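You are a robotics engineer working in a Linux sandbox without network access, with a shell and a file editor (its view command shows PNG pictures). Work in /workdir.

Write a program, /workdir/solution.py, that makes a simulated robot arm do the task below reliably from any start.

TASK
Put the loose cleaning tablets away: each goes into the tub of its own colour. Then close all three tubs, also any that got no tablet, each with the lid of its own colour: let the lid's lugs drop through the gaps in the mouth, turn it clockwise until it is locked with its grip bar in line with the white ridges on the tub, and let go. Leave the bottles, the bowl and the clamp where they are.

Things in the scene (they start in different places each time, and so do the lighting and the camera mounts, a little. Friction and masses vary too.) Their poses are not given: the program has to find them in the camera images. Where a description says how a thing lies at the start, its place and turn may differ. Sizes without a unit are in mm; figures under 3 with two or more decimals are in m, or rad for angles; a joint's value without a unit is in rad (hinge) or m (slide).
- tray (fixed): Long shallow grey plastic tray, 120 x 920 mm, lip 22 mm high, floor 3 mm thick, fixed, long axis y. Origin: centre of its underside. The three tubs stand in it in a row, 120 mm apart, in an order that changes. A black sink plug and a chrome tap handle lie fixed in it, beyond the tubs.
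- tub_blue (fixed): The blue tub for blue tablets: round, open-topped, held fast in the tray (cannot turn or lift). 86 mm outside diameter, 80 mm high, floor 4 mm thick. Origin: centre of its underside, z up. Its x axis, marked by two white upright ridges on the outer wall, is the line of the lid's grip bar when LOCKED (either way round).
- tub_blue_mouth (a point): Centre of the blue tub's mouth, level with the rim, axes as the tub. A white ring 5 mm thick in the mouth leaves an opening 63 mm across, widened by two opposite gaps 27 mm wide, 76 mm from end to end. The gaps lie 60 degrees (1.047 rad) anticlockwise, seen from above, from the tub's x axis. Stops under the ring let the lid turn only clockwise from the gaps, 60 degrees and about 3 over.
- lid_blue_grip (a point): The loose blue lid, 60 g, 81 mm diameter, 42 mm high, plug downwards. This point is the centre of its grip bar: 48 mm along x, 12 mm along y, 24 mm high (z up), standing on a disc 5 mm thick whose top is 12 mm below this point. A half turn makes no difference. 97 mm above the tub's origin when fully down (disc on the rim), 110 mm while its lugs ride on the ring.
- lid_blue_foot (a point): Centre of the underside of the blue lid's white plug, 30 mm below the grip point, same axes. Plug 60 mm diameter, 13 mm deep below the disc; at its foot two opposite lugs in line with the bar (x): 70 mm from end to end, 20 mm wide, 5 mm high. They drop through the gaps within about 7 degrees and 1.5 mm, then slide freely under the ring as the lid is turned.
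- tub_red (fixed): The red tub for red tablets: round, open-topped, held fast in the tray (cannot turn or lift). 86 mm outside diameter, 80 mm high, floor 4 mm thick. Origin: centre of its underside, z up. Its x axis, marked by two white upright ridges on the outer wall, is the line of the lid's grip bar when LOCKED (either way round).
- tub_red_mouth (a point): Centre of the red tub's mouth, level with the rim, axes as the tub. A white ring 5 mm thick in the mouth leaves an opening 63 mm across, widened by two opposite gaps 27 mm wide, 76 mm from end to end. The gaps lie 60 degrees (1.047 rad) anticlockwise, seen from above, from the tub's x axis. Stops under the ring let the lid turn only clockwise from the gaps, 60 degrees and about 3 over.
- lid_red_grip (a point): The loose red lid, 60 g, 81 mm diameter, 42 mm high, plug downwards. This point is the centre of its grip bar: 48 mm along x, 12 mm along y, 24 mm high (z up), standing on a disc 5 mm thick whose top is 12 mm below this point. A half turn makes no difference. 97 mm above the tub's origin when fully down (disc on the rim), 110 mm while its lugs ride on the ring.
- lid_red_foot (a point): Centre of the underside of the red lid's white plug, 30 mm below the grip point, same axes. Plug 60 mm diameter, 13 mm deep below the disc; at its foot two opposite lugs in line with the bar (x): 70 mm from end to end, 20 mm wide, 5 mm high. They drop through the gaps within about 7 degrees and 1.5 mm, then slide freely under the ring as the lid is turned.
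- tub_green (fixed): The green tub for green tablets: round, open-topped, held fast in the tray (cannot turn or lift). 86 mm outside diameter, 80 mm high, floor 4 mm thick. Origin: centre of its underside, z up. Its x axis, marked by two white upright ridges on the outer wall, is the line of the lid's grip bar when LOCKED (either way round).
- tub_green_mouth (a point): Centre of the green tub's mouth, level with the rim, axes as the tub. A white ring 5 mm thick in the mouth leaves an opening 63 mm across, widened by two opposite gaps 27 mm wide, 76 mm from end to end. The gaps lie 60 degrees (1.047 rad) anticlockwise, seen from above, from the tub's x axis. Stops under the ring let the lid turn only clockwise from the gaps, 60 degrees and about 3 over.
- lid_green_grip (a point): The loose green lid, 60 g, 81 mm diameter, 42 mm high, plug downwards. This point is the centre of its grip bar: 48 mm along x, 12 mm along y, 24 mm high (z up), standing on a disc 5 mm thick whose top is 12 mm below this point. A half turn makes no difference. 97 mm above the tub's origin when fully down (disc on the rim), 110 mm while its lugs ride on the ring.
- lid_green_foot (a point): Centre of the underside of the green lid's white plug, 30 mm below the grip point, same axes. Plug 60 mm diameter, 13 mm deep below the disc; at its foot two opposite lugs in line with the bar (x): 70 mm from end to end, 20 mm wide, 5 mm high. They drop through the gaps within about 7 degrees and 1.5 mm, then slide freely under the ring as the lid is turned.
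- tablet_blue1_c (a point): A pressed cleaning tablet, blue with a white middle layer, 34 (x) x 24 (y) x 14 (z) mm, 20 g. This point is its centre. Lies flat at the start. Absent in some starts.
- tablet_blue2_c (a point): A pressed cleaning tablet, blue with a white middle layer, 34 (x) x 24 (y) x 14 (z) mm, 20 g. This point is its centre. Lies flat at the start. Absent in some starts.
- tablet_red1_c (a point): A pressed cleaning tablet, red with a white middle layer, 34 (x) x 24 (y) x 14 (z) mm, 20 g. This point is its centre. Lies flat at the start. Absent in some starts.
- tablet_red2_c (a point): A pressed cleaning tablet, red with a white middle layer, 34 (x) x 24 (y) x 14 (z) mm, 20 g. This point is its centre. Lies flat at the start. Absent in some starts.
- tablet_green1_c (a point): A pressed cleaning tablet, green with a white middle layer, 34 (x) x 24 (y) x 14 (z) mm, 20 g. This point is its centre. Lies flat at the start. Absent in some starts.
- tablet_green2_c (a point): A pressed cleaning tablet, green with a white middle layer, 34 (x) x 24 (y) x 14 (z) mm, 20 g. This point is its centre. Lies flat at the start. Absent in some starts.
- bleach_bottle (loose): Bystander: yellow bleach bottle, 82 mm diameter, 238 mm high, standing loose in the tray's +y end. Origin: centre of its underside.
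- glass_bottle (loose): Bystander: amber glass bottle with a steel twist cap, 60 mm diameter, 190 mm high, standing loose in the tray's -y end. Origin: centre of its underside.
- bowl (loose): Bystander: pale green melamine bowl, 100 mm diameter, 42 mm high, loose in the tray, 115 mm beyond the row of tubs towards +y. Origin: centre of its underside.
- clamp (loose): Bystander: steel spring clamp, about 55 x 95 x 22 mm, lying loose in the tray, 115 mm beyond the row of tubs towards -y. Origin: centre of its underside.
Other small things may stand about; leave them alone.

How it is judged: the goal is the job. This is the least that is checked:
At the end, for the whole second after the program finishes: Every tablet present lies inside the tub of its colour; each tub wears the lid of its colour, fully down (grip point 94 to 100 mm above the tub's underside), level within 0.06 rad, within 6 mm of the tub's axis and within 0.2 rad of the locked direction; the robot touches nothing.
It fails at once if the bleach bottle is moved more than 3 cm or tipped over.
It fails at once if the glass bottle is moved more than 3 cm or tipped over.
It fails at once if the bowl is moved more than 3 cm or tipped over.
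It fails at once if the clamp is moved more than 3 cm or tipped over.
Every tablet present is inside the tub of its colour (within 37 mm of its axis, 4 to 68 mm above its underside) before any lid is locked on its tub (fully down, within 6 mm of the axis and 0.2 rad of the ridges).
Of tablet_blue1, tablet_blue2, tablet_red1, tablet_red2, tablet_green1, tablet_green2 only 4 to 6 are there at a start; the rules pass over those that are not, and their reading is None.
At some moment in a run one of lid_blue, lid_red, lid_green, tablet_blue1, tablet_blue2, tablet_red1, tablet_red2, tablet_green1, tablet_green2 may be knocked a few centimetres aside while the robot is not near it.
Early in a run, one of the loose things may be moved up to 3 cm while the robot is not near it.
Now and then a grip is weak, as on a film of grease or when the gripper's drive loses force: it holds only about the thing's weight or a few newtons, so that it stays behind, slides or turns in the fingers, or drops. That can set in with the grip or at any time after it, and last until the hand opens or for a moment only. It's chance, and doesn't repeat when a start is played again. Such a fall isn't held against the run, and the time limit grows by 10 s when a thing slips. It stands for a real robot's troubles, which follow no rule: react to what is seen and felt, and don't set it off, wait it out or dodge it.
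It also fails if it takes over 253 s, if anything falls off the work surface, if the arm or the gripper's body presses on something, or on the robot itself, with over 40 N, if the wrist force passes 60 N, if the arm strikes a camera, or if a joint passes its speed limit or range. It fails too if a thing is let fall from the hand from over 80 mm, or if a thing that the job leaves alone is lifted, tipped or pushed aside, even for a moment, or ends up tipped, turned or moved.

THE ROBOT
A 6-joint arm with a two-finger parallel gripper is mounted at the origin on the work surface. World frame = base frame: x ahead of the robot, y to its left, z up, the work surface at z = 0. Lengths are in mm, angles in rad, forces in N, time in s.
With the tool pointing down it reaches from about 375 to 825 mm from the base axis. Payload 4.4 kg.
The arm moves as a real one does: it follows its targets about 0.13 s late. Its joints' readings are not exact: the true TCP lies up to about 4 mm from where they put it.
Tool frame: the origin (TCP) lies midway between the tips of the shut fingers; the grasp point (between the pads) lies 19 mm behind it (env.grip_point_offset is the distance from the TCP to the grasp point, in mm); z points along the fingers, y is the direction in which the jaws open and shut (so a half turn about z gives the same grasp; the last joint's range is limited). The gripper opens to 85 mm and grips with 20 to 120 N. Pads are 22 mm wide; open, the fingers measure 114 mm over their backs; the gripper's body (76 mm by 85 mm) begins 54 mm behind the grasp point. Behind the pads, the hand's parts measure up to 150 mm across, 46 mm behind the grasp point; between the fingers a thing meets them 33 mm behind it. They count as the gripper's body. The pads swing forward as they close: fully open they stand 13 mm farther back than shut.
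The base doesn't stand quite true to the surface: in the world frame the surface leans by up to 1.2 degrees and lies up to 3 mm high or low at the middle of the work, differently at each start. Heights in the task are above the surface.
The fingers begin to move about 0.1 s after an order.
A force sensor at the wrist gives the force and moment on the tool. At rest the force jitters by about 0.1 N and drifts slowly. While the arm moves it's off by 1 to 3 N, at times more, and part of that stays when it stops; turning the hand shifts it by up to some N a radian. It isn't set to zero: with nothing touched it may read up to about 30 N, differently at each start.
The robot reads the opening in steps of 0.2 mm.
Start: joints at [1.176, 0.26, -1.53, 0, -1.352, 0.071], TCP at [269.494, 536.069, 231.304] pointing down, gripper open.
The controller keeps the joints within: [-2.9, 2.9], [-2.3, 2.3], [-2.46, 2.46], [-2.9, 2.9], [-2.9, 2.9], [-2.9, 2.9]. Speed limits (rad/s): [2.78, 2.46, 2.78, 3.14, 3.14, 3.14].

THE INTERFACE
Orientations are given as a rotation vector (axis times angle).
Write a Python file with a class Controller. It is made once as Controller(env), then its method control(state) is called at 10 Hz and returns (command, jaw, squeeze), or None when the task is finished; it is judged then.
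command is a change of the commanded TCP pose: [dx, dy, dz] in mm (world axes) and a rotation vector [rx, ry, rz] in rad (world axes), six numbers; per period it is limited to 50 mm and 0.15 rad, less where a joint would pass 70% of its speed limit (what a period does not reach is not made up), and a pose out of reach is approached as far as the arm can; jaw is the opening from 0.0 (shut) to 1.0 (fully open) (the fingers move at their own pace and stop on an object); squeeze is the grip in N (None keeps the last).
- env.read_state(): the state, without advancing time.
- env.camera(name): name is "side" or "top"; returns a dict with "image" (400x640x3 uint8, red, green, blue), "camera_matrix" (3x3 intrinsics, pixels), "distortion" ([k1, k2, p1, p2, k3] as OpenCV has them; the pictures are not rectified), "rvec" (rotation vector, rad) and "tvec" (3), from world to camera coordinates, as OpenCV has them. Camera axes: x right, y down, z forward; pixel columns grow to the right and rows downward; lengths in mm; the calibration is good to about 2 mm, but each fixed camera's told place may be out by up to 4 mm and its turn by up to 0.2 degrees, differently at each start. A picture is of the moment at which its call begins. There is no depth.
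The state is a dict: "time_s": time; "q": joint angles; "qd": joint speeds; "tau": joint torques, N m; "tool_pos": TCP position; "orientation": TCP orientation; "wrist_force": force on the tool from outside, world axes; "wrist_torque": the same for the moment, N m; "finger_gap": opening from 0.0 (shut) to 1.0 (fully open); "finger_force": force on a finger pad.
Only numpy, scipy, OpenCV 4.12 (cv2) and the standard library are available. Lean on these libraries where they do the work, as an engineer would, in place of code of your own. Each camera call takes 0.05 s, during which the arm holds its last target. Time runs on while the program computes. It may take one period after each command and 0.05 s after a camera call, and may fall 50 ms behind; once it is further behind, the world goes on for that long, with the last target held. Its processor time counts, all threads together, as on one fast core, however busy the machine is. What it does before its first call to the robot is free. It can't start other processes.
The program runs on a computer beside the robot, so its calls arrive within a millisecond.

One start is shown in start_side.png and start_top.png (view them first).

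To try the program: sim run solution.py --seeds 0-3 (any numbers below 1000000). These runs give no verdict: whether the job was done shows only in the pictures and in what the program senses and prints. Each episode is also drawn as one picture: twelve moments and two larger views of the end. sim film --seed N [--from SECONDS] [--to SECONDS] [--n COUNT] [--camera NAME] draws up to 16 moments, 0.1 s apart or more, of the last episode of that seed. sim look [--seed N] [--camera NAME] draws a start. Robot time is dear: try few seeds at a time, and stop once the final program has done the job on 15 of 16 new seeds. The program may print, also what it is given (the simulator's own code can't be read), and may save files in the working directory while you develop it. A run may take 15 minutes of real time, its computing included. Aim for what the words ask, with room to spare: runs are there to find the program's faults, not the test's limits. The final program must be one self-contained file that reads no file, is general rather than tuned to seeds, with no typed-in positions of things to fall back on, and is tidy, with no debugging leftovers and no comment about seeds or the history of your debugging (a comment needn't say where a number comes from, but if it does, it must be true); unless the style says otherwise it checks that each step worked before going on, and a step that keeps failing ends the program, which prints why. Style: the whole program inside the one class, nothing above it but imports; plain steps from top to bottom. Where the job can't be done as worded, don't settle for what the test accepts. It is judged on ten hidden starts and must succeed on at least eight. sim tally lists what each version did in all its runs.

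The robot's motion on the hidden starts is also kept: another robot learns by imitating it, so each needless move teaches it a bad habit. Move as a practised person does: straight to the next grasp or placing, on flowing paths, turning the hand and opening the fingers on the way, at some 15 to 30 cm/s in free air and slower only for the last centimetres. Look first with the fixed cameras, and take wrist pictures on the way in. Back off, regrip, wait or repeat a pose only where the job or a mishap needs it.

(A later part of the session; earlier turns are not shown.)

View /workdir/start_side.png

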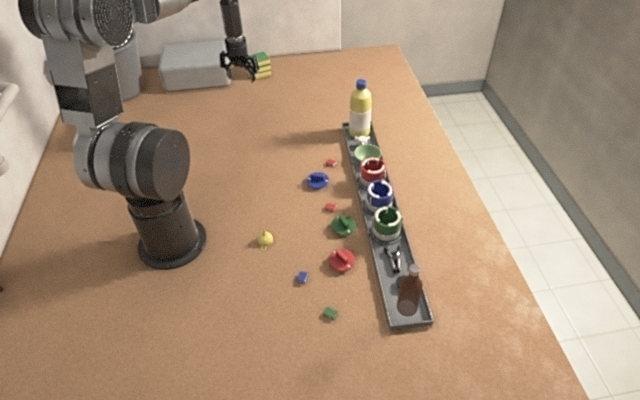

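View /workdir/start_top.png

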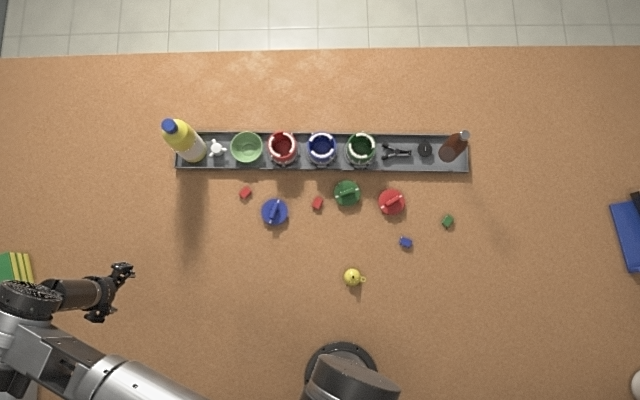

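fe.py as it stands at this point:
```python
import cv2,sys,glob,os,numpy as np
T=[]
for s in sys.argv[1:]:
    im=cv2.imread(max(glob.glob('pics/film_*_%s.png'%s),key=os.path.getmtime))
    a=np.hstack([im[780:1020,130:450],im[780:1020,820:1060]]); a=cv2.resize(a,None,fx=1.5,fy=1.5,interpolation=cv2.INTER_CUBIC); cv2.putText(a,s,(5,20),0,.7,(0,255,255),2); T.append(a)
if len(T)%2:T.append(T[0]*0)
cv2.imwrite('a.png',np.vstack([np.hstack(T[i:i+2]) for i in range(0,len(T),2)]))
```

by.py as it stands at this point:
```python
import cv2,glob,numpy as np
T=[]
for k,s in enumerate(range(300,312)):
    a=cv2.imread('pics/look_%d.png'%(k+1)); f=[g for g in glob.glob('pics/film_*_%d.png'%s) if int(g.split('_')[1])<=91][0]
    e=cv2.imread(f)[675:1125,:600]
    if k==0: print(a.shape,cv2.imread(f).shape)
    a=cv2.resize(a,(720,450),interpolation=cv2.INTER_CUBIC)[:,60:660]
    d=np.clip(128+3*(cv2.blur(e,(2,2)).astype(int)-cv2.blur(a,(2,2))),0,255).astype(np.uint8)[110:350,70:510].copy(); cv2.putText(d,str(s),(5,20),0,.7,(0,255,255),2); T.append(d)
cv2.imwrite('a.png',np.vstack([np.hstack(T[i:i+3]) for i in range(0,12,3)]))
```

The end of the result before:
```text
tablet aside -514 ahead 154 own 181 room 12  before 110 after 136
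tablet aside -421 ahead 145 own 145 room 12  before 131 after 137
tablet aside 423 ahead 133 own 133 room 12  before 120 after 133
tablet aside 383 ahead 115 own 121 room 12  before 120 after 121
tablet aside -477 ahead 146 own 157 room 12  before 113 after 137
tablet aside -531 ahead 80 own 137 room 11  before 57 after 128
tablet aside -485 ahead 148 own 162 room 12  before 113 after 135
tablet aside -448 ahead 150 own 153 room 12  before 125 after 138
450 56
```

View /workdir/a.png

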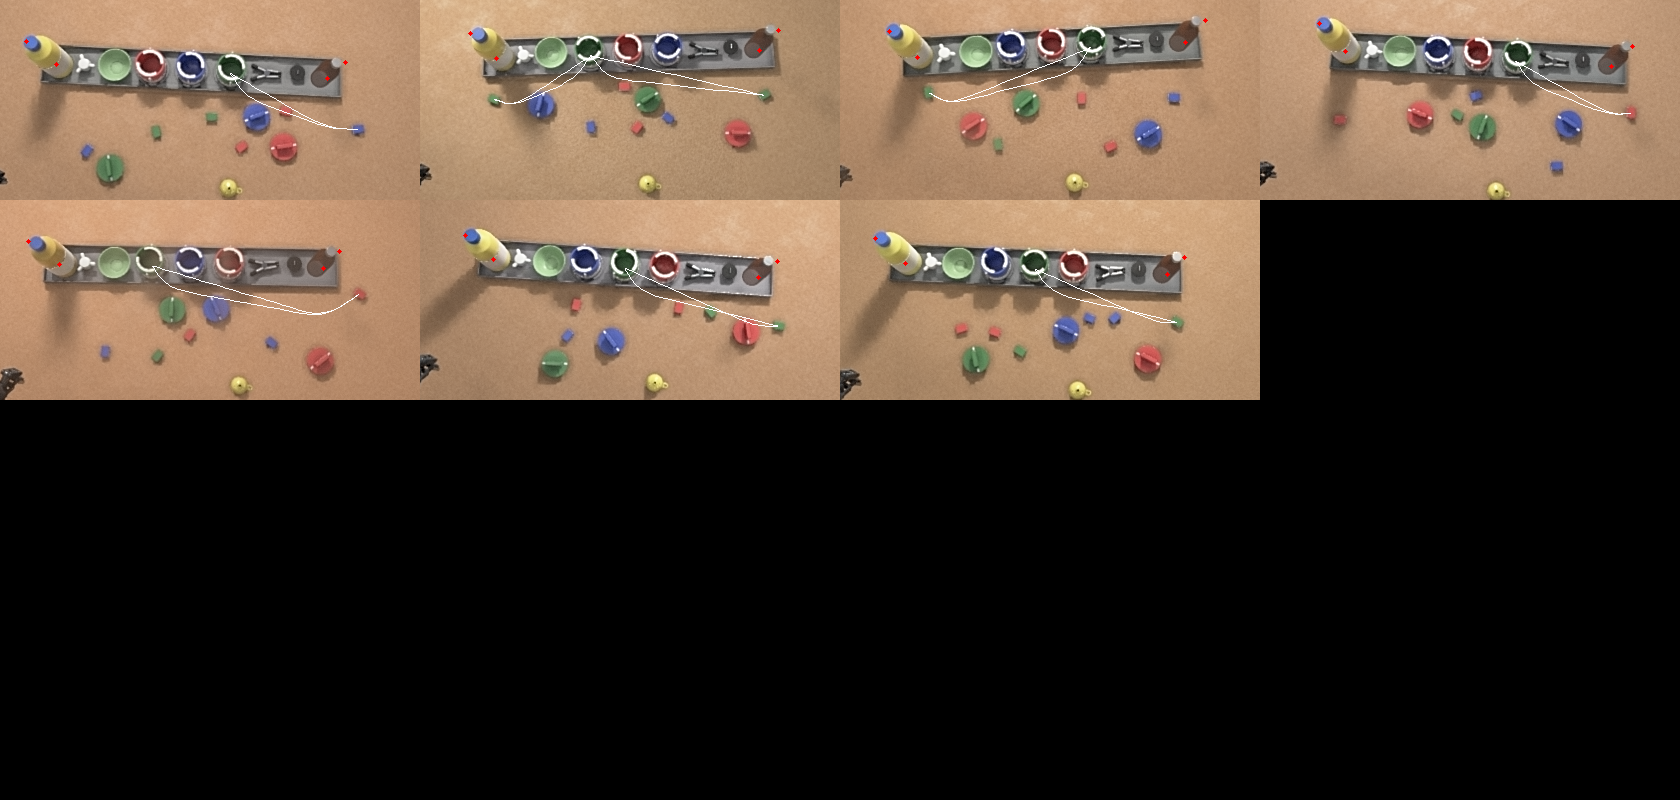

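```bash
cd /workdir && sed -i 's/    BOTTLE = 420.0 .*/    BOTTLE = 410.0              # the tray'"'"'s ends, where the bottles stand, from its middle/' solution.py && grep -n "BOTTLE =" solution.py; md5sum solution.py; sim run solution.py --seeds 300,500,501,502 | grep -v drawn; sim tally | tail -1
```

```text
24:    BOTTLE = 410.0              # the tray's ends, where the bottles stand, from its middle
6b7e13bec4e10d6a3ea7112d2af7bdf9  solution.py
seed 300: ran (81.39 s, 0.99 s of it while the program computed)
  peaks (forces smoothed over 0.04 s; joint_speed as a share of its limit): {'wrist_N': 19.0, 'joint_speed': 0.5}
  printed:
    56.6 s: the green lid has slid or tilted in the fingers
    80.1 s: done: the tablets are put away and the three lids are locked
seed 500: ran (80.33 s, 1.07 s of it while the program computed)
  peaks (forces smoothed over 0.04 s; joint_speed as a share of its limit): {'wrist_N': 31.49, 'joint_speed': 0.55}
  printed:
    79.0 s: done: the tablets are put away and the three lids are locked
seed 501: ran (79.69 s, 1.04 s of it while the program computed)
  peaks (forces smoothed over 0.04 s; joint_speed as a share of its limit): {'wrist_N': 26.59, 'joint_speed': 0.46}
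  printed:
    78.4 s: done: the tablets are put away and the three lids are locked
seed 502: ran (70.13 s, 1.02 s of it while the program computed)
  peaks (forces smoothed over 0.04 s; joint_speed as a share of its limit): {'wrist_N': 25.68, 'joint_speed': 0.42}
  printed:
    17.0 s: the red tablet slipped out of the fingers
    68.8 s: done: the tablets are put away and the three lids are locked
4 run
version 22, solution.py as it stands: 4 runs, on seeds 300,500-502; peak wrist force 32 N, highest fall 34 mm, largest shift of a thing to be left alone 0 mm
```

```bash
cd /workdir && sim run solution.py --seeds 503-506 | grep -v drawn; sim tally | tail -1; python3 fe.py 300 500 501 502 503 504 505 506
```

View /workdir/a.png

```text
seed 503: ran (65.43 s, 1.08 s of it while the program computed)
  peaks (forces smoothed over 0.04 s; joint_speed as a share of its limit): {'wrist_N': 19.52, 'joint_speed': 0.42}
  printed:
    64.1 s: done: the tablets are put away and the three lids are locked
seed 504: ran (65.79 s, 1.14 s of it while the program computed)
  peaks (forces smoothed over 0.04 s; joint_speed as a share of its limit): {'wrist_N': 25.45, 'joint_speed': 0.49}
  printed:
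    64.5 s: done: the tablets are put away and the three lids are locked
seed 505: ran (76.01 s, 1.01 s of it while the program computed)
  peaks (forces smoothed over 0.04 s; joint_speed as a share of its limit): {'wrist_N': 21.33, 'joint_speed': 0.54}
  printed:
    74.7 s: done: the tablets are put away and the three lids are locked
seed 506: ran (66.49 s, 1.04 s of it while the program computed)
  peaks (forces smoothed over 0.04 s; joint_speed as a share of its limit): {'wrist_N': 25.15, 'joint_speed': 0.45}
  printed:
    65.2 s: done: the tablets are put away and the three lids are locked
4 run
version 22, solution.py as it stands: 8 runs, on seeds 300,500-506; peak wrist force 32 N, highest fall 42 mm, largest shift of a thing to be left alone 0 mm
```

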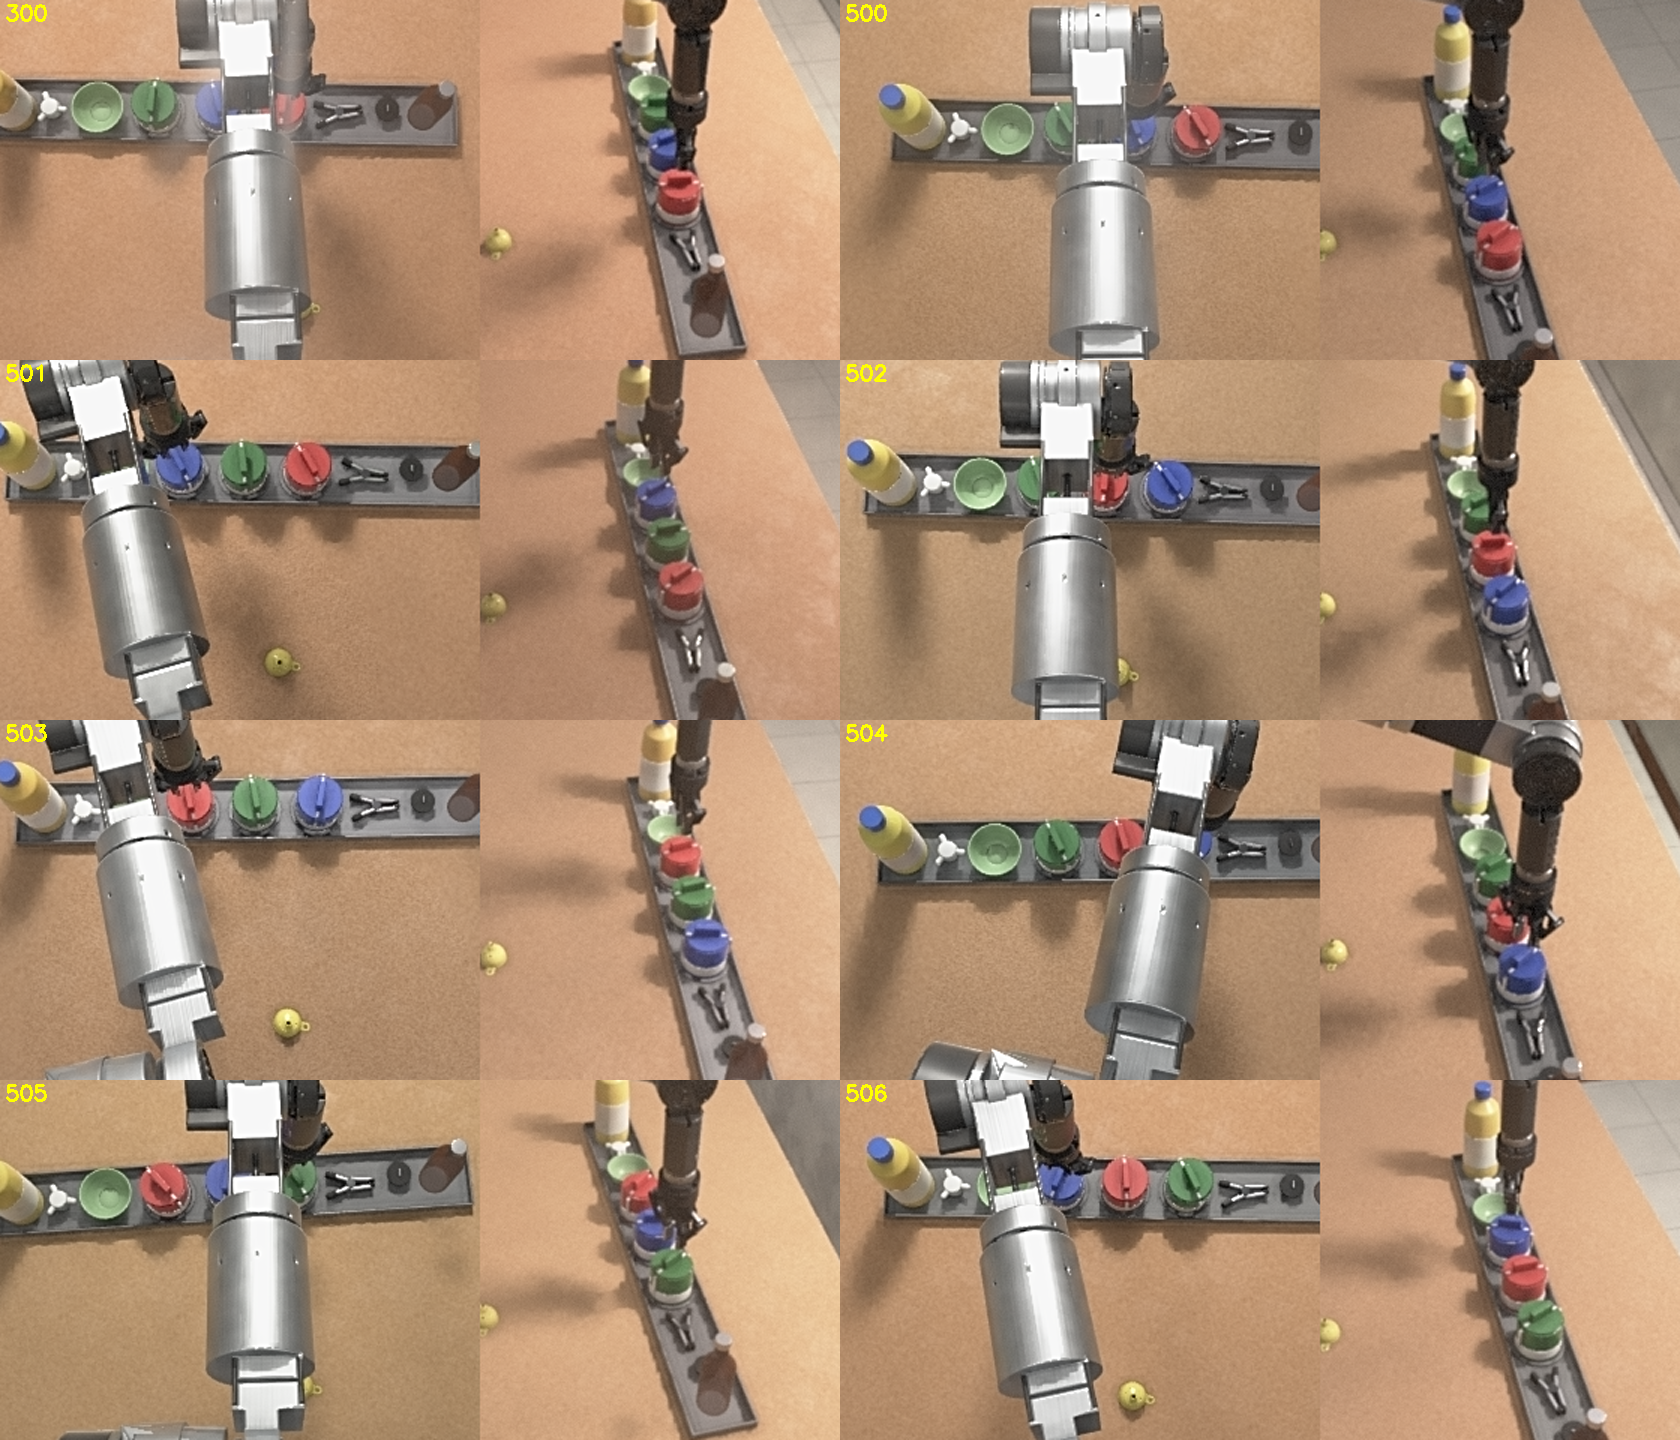

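```bash
cd /workdir && sim run solution.py --seeds 507-510 | grep -v drawn; sim tally | tail -1
```

```text
seed 507: ran (78.98 s, 1.03 s of it while the program computed)
  peaks (forces smoothed over 0.04 s; joint_speed as a share of its limit): {'wrist_N': 15.19, 'joint_speed': 0.55}
  printed:
    14.1 s: the green tablet was not taken, as it or a neighbour had been moved
    50.8 s: the red lid slipped out of the fingers
    70.8 s: the blue lid caught on the ring
    77.7 s: done: the tablets are put away and the three lids are locked
seed 508: ran (87.43 s, 0.97 s of it while the program computed)
  peaks (forces smoothed over 0.04 s; joint_speed as a share of its limit): {'wrist_N': 34.43, 'joint_speed': 0.53}
  printed:
    63.9 s: the blue lid caught on the ring
    78.7 s: the red lid caught on the ring
    86.1 s: done: the tablets are put away and the three lids are locked
seed 509: ran (75.15 s, 1.1 s of it while the program computed)
  peaks (forces smoothed over 0.04 s; joint_speed as a share of its limit): {'wrist_N': 21.67, 'joint_speed': 0.52}
  printed:
    26.9 s: the blue tablet slipped out of the fingers
    73.8 s: done: the tablets are put away and the three lids are locked
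seed 510: ran (81.28 s, 1.03 s of it while the program computed)
  peaks (forces smoothed over 0.04 s; joint_speed as a share of its limit): {'wrist_N': 20.51, 'joint_speed': 0.45}
  printed:
    80.0 s: done: the tablets are put away and the three lids are locked
4 run
version 22, solution.py as it stands: 12 runs, on seeds 300,500-510; peak wrist force 34 N, highest fall 42 mm, largest shift of a thing to be left alone 0 mm
```

```bash
cd /workdir && sim run solution.py --seeds 511-515 | grep -v drawn; sim tally | tail -1; md5sum solution.py; python3 fe.py 507 508 509 510 511 512 513 514 515; python3 - <<'E'
import cv2,glob,os,numpy as np
A=[]
for s in range(500,516):
    im=cv2.imread(max(glob.glob('pics/film_*_%d.png'%s),key=os.path.getmtime))
    a=im[780:1060,80:520].copy(); cv2.putText(a,str(s),(5,20),0,.7,(0,255,255),2); A.append(a)
cv2.imwrite('b.png',np.vstack([np.hstack(A[i:i+4]) for i in range(0,16,4)]))
E
```

View /workdir/a.png

View /workdir/b.png

```text
seed 511: ran (85.66 s, 1.26 s of it while the program computed)
  peaks (forces smoothed over 0.04 s; joint_speed as a share of its limit): {'wrist_N': 17.68, 'joint_speed': 0.51}
  printed:
    62.6 s: the green lid slipped out of the fingers
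    84.4 s: done: the tablets are put away and the three lids are locked
seed 512: ran (68.75 s, 0.75 s of it while the program computed)
  peaks (forces smoothed over 0.04 s; joint_speed as a share of its limit): {'wrist_N': 16.63, 'joint_speed': 0.42}
  printed:
    67.5 s: done: the tablets are put away and the three lids are locked
seed 513: ran (88.33 s, 0.78 s of it while the program computed)
  peaks (forces smoothed over 0.04 s; joint_speed as a share of its limit): {'wrist_N': 19.28, 'joint_speed': 0.52}
  printed:
    66.9 s: the red lid caught on the ring
    87.0 s: done: the tablets are put away and the three lids are locked
seed 514: ran (65.13 s, 1.18 s of it while the program computed)
  peaks (forces smoothed over 0.04 s; joint_speed as a share of its limit): {'wrist_N': 18.7, 'joint_speed': 0.51}
  printed:
    63.8 s: done: the tablets are put away and the three lids are locked
seed 515: ran (67.63 s, 0.58 s of it while the program computed)
  peaks (forces smoothed over 0.04 s; joint_speed as a share of its limit): {'wrist_N': 24.25, 'joint_speed': 0.51}
  printed:
    66.3 s: done: the tablets are put away and the three lids are locked
5 run
version 22, solution.py as it stands: 17 runs, on seeds 300,500-515; peak wrist force 34 N, highest fall 55 mm, largest shift of a thing to be left alone 0 mm
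6b7e13bec4e10d6a3ea7112d2af7bdf9  solution.py
```

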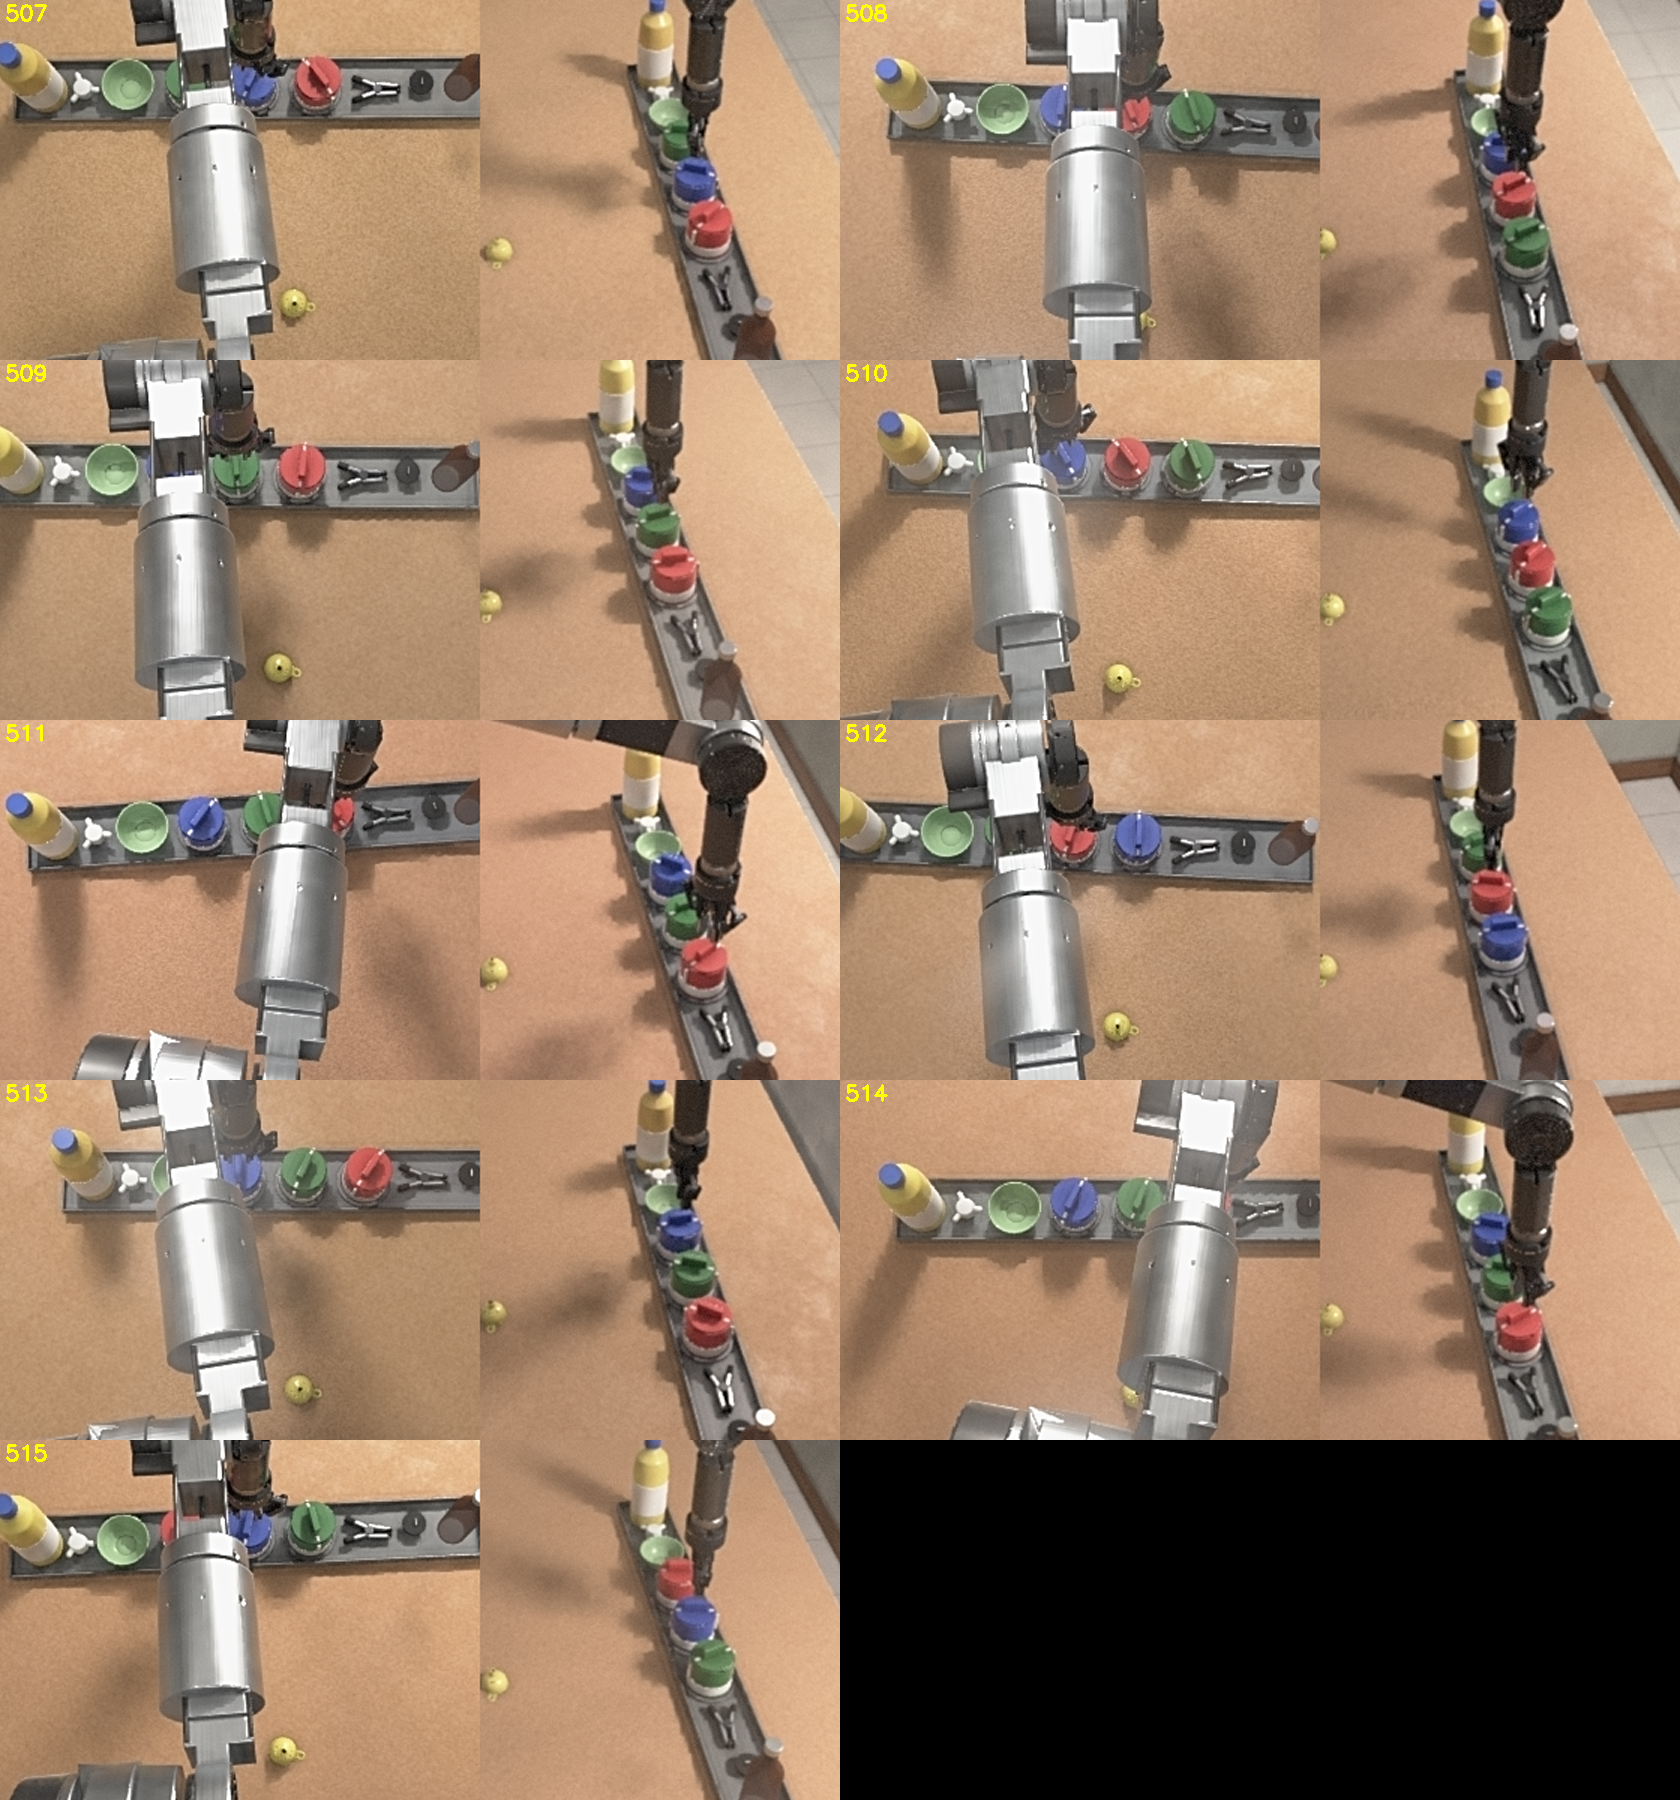

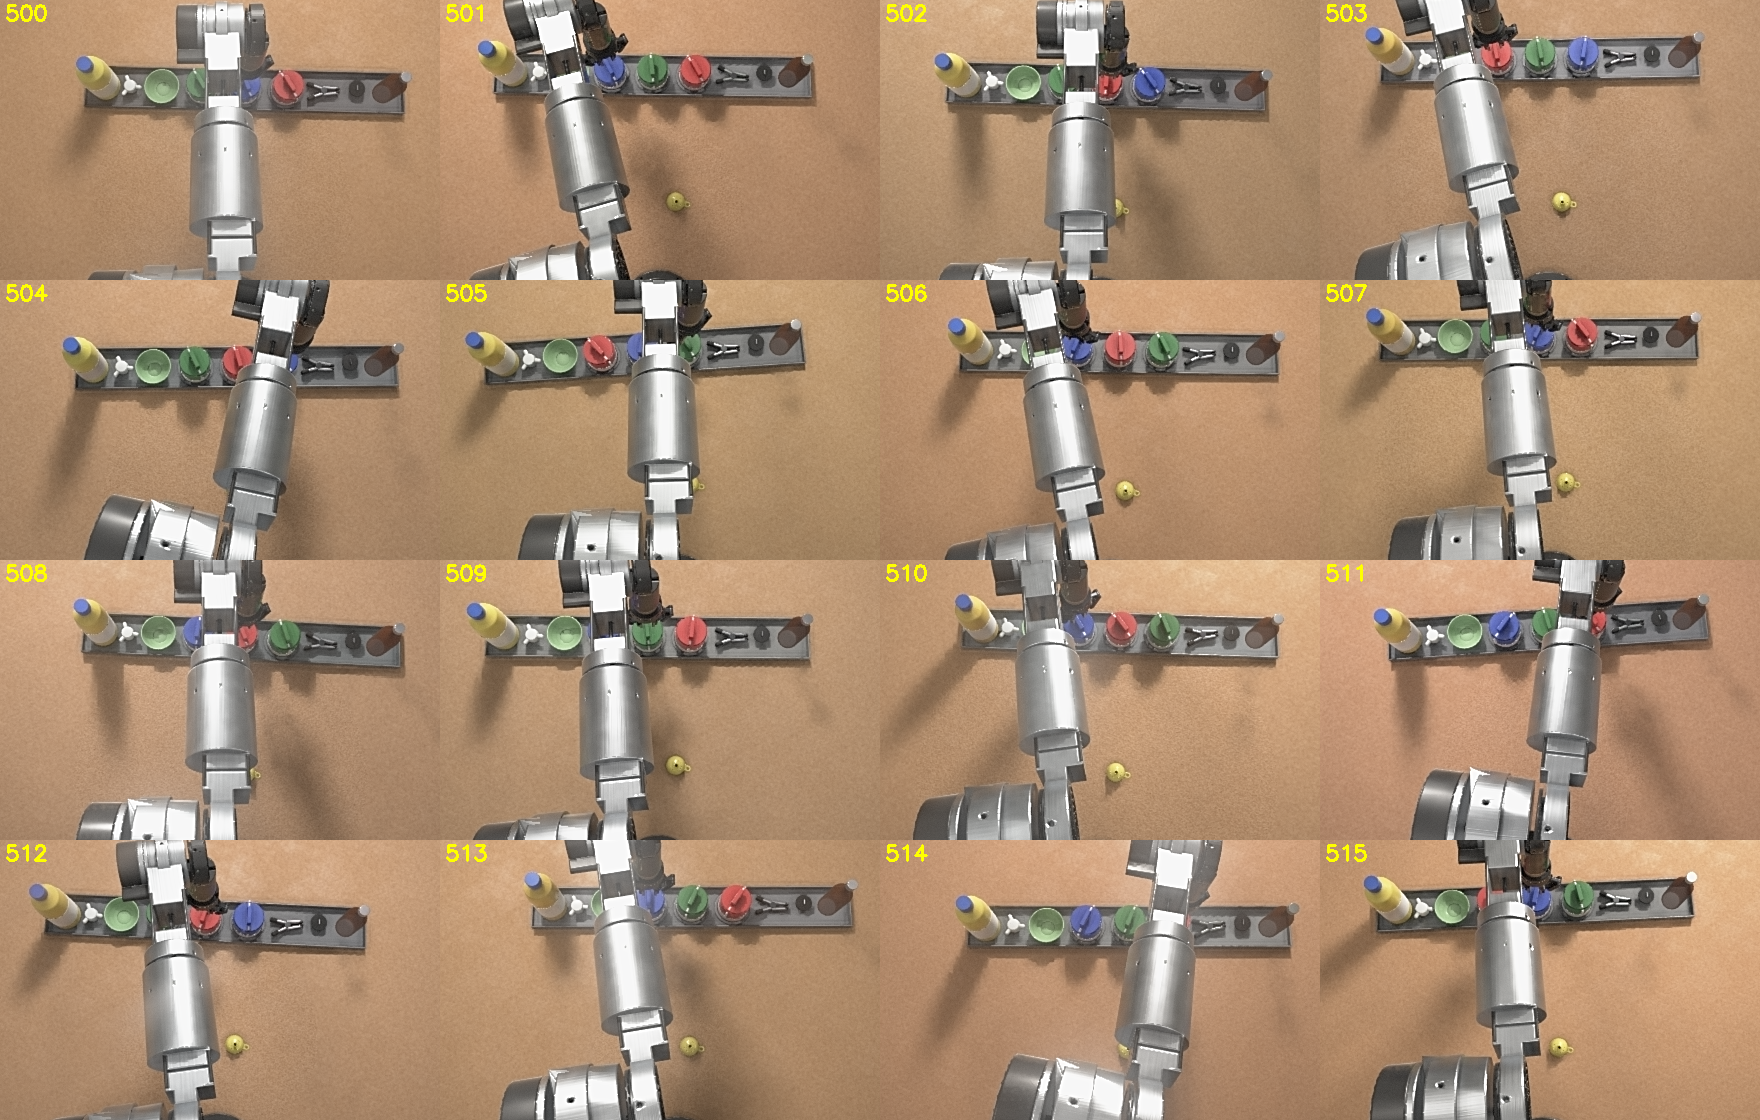

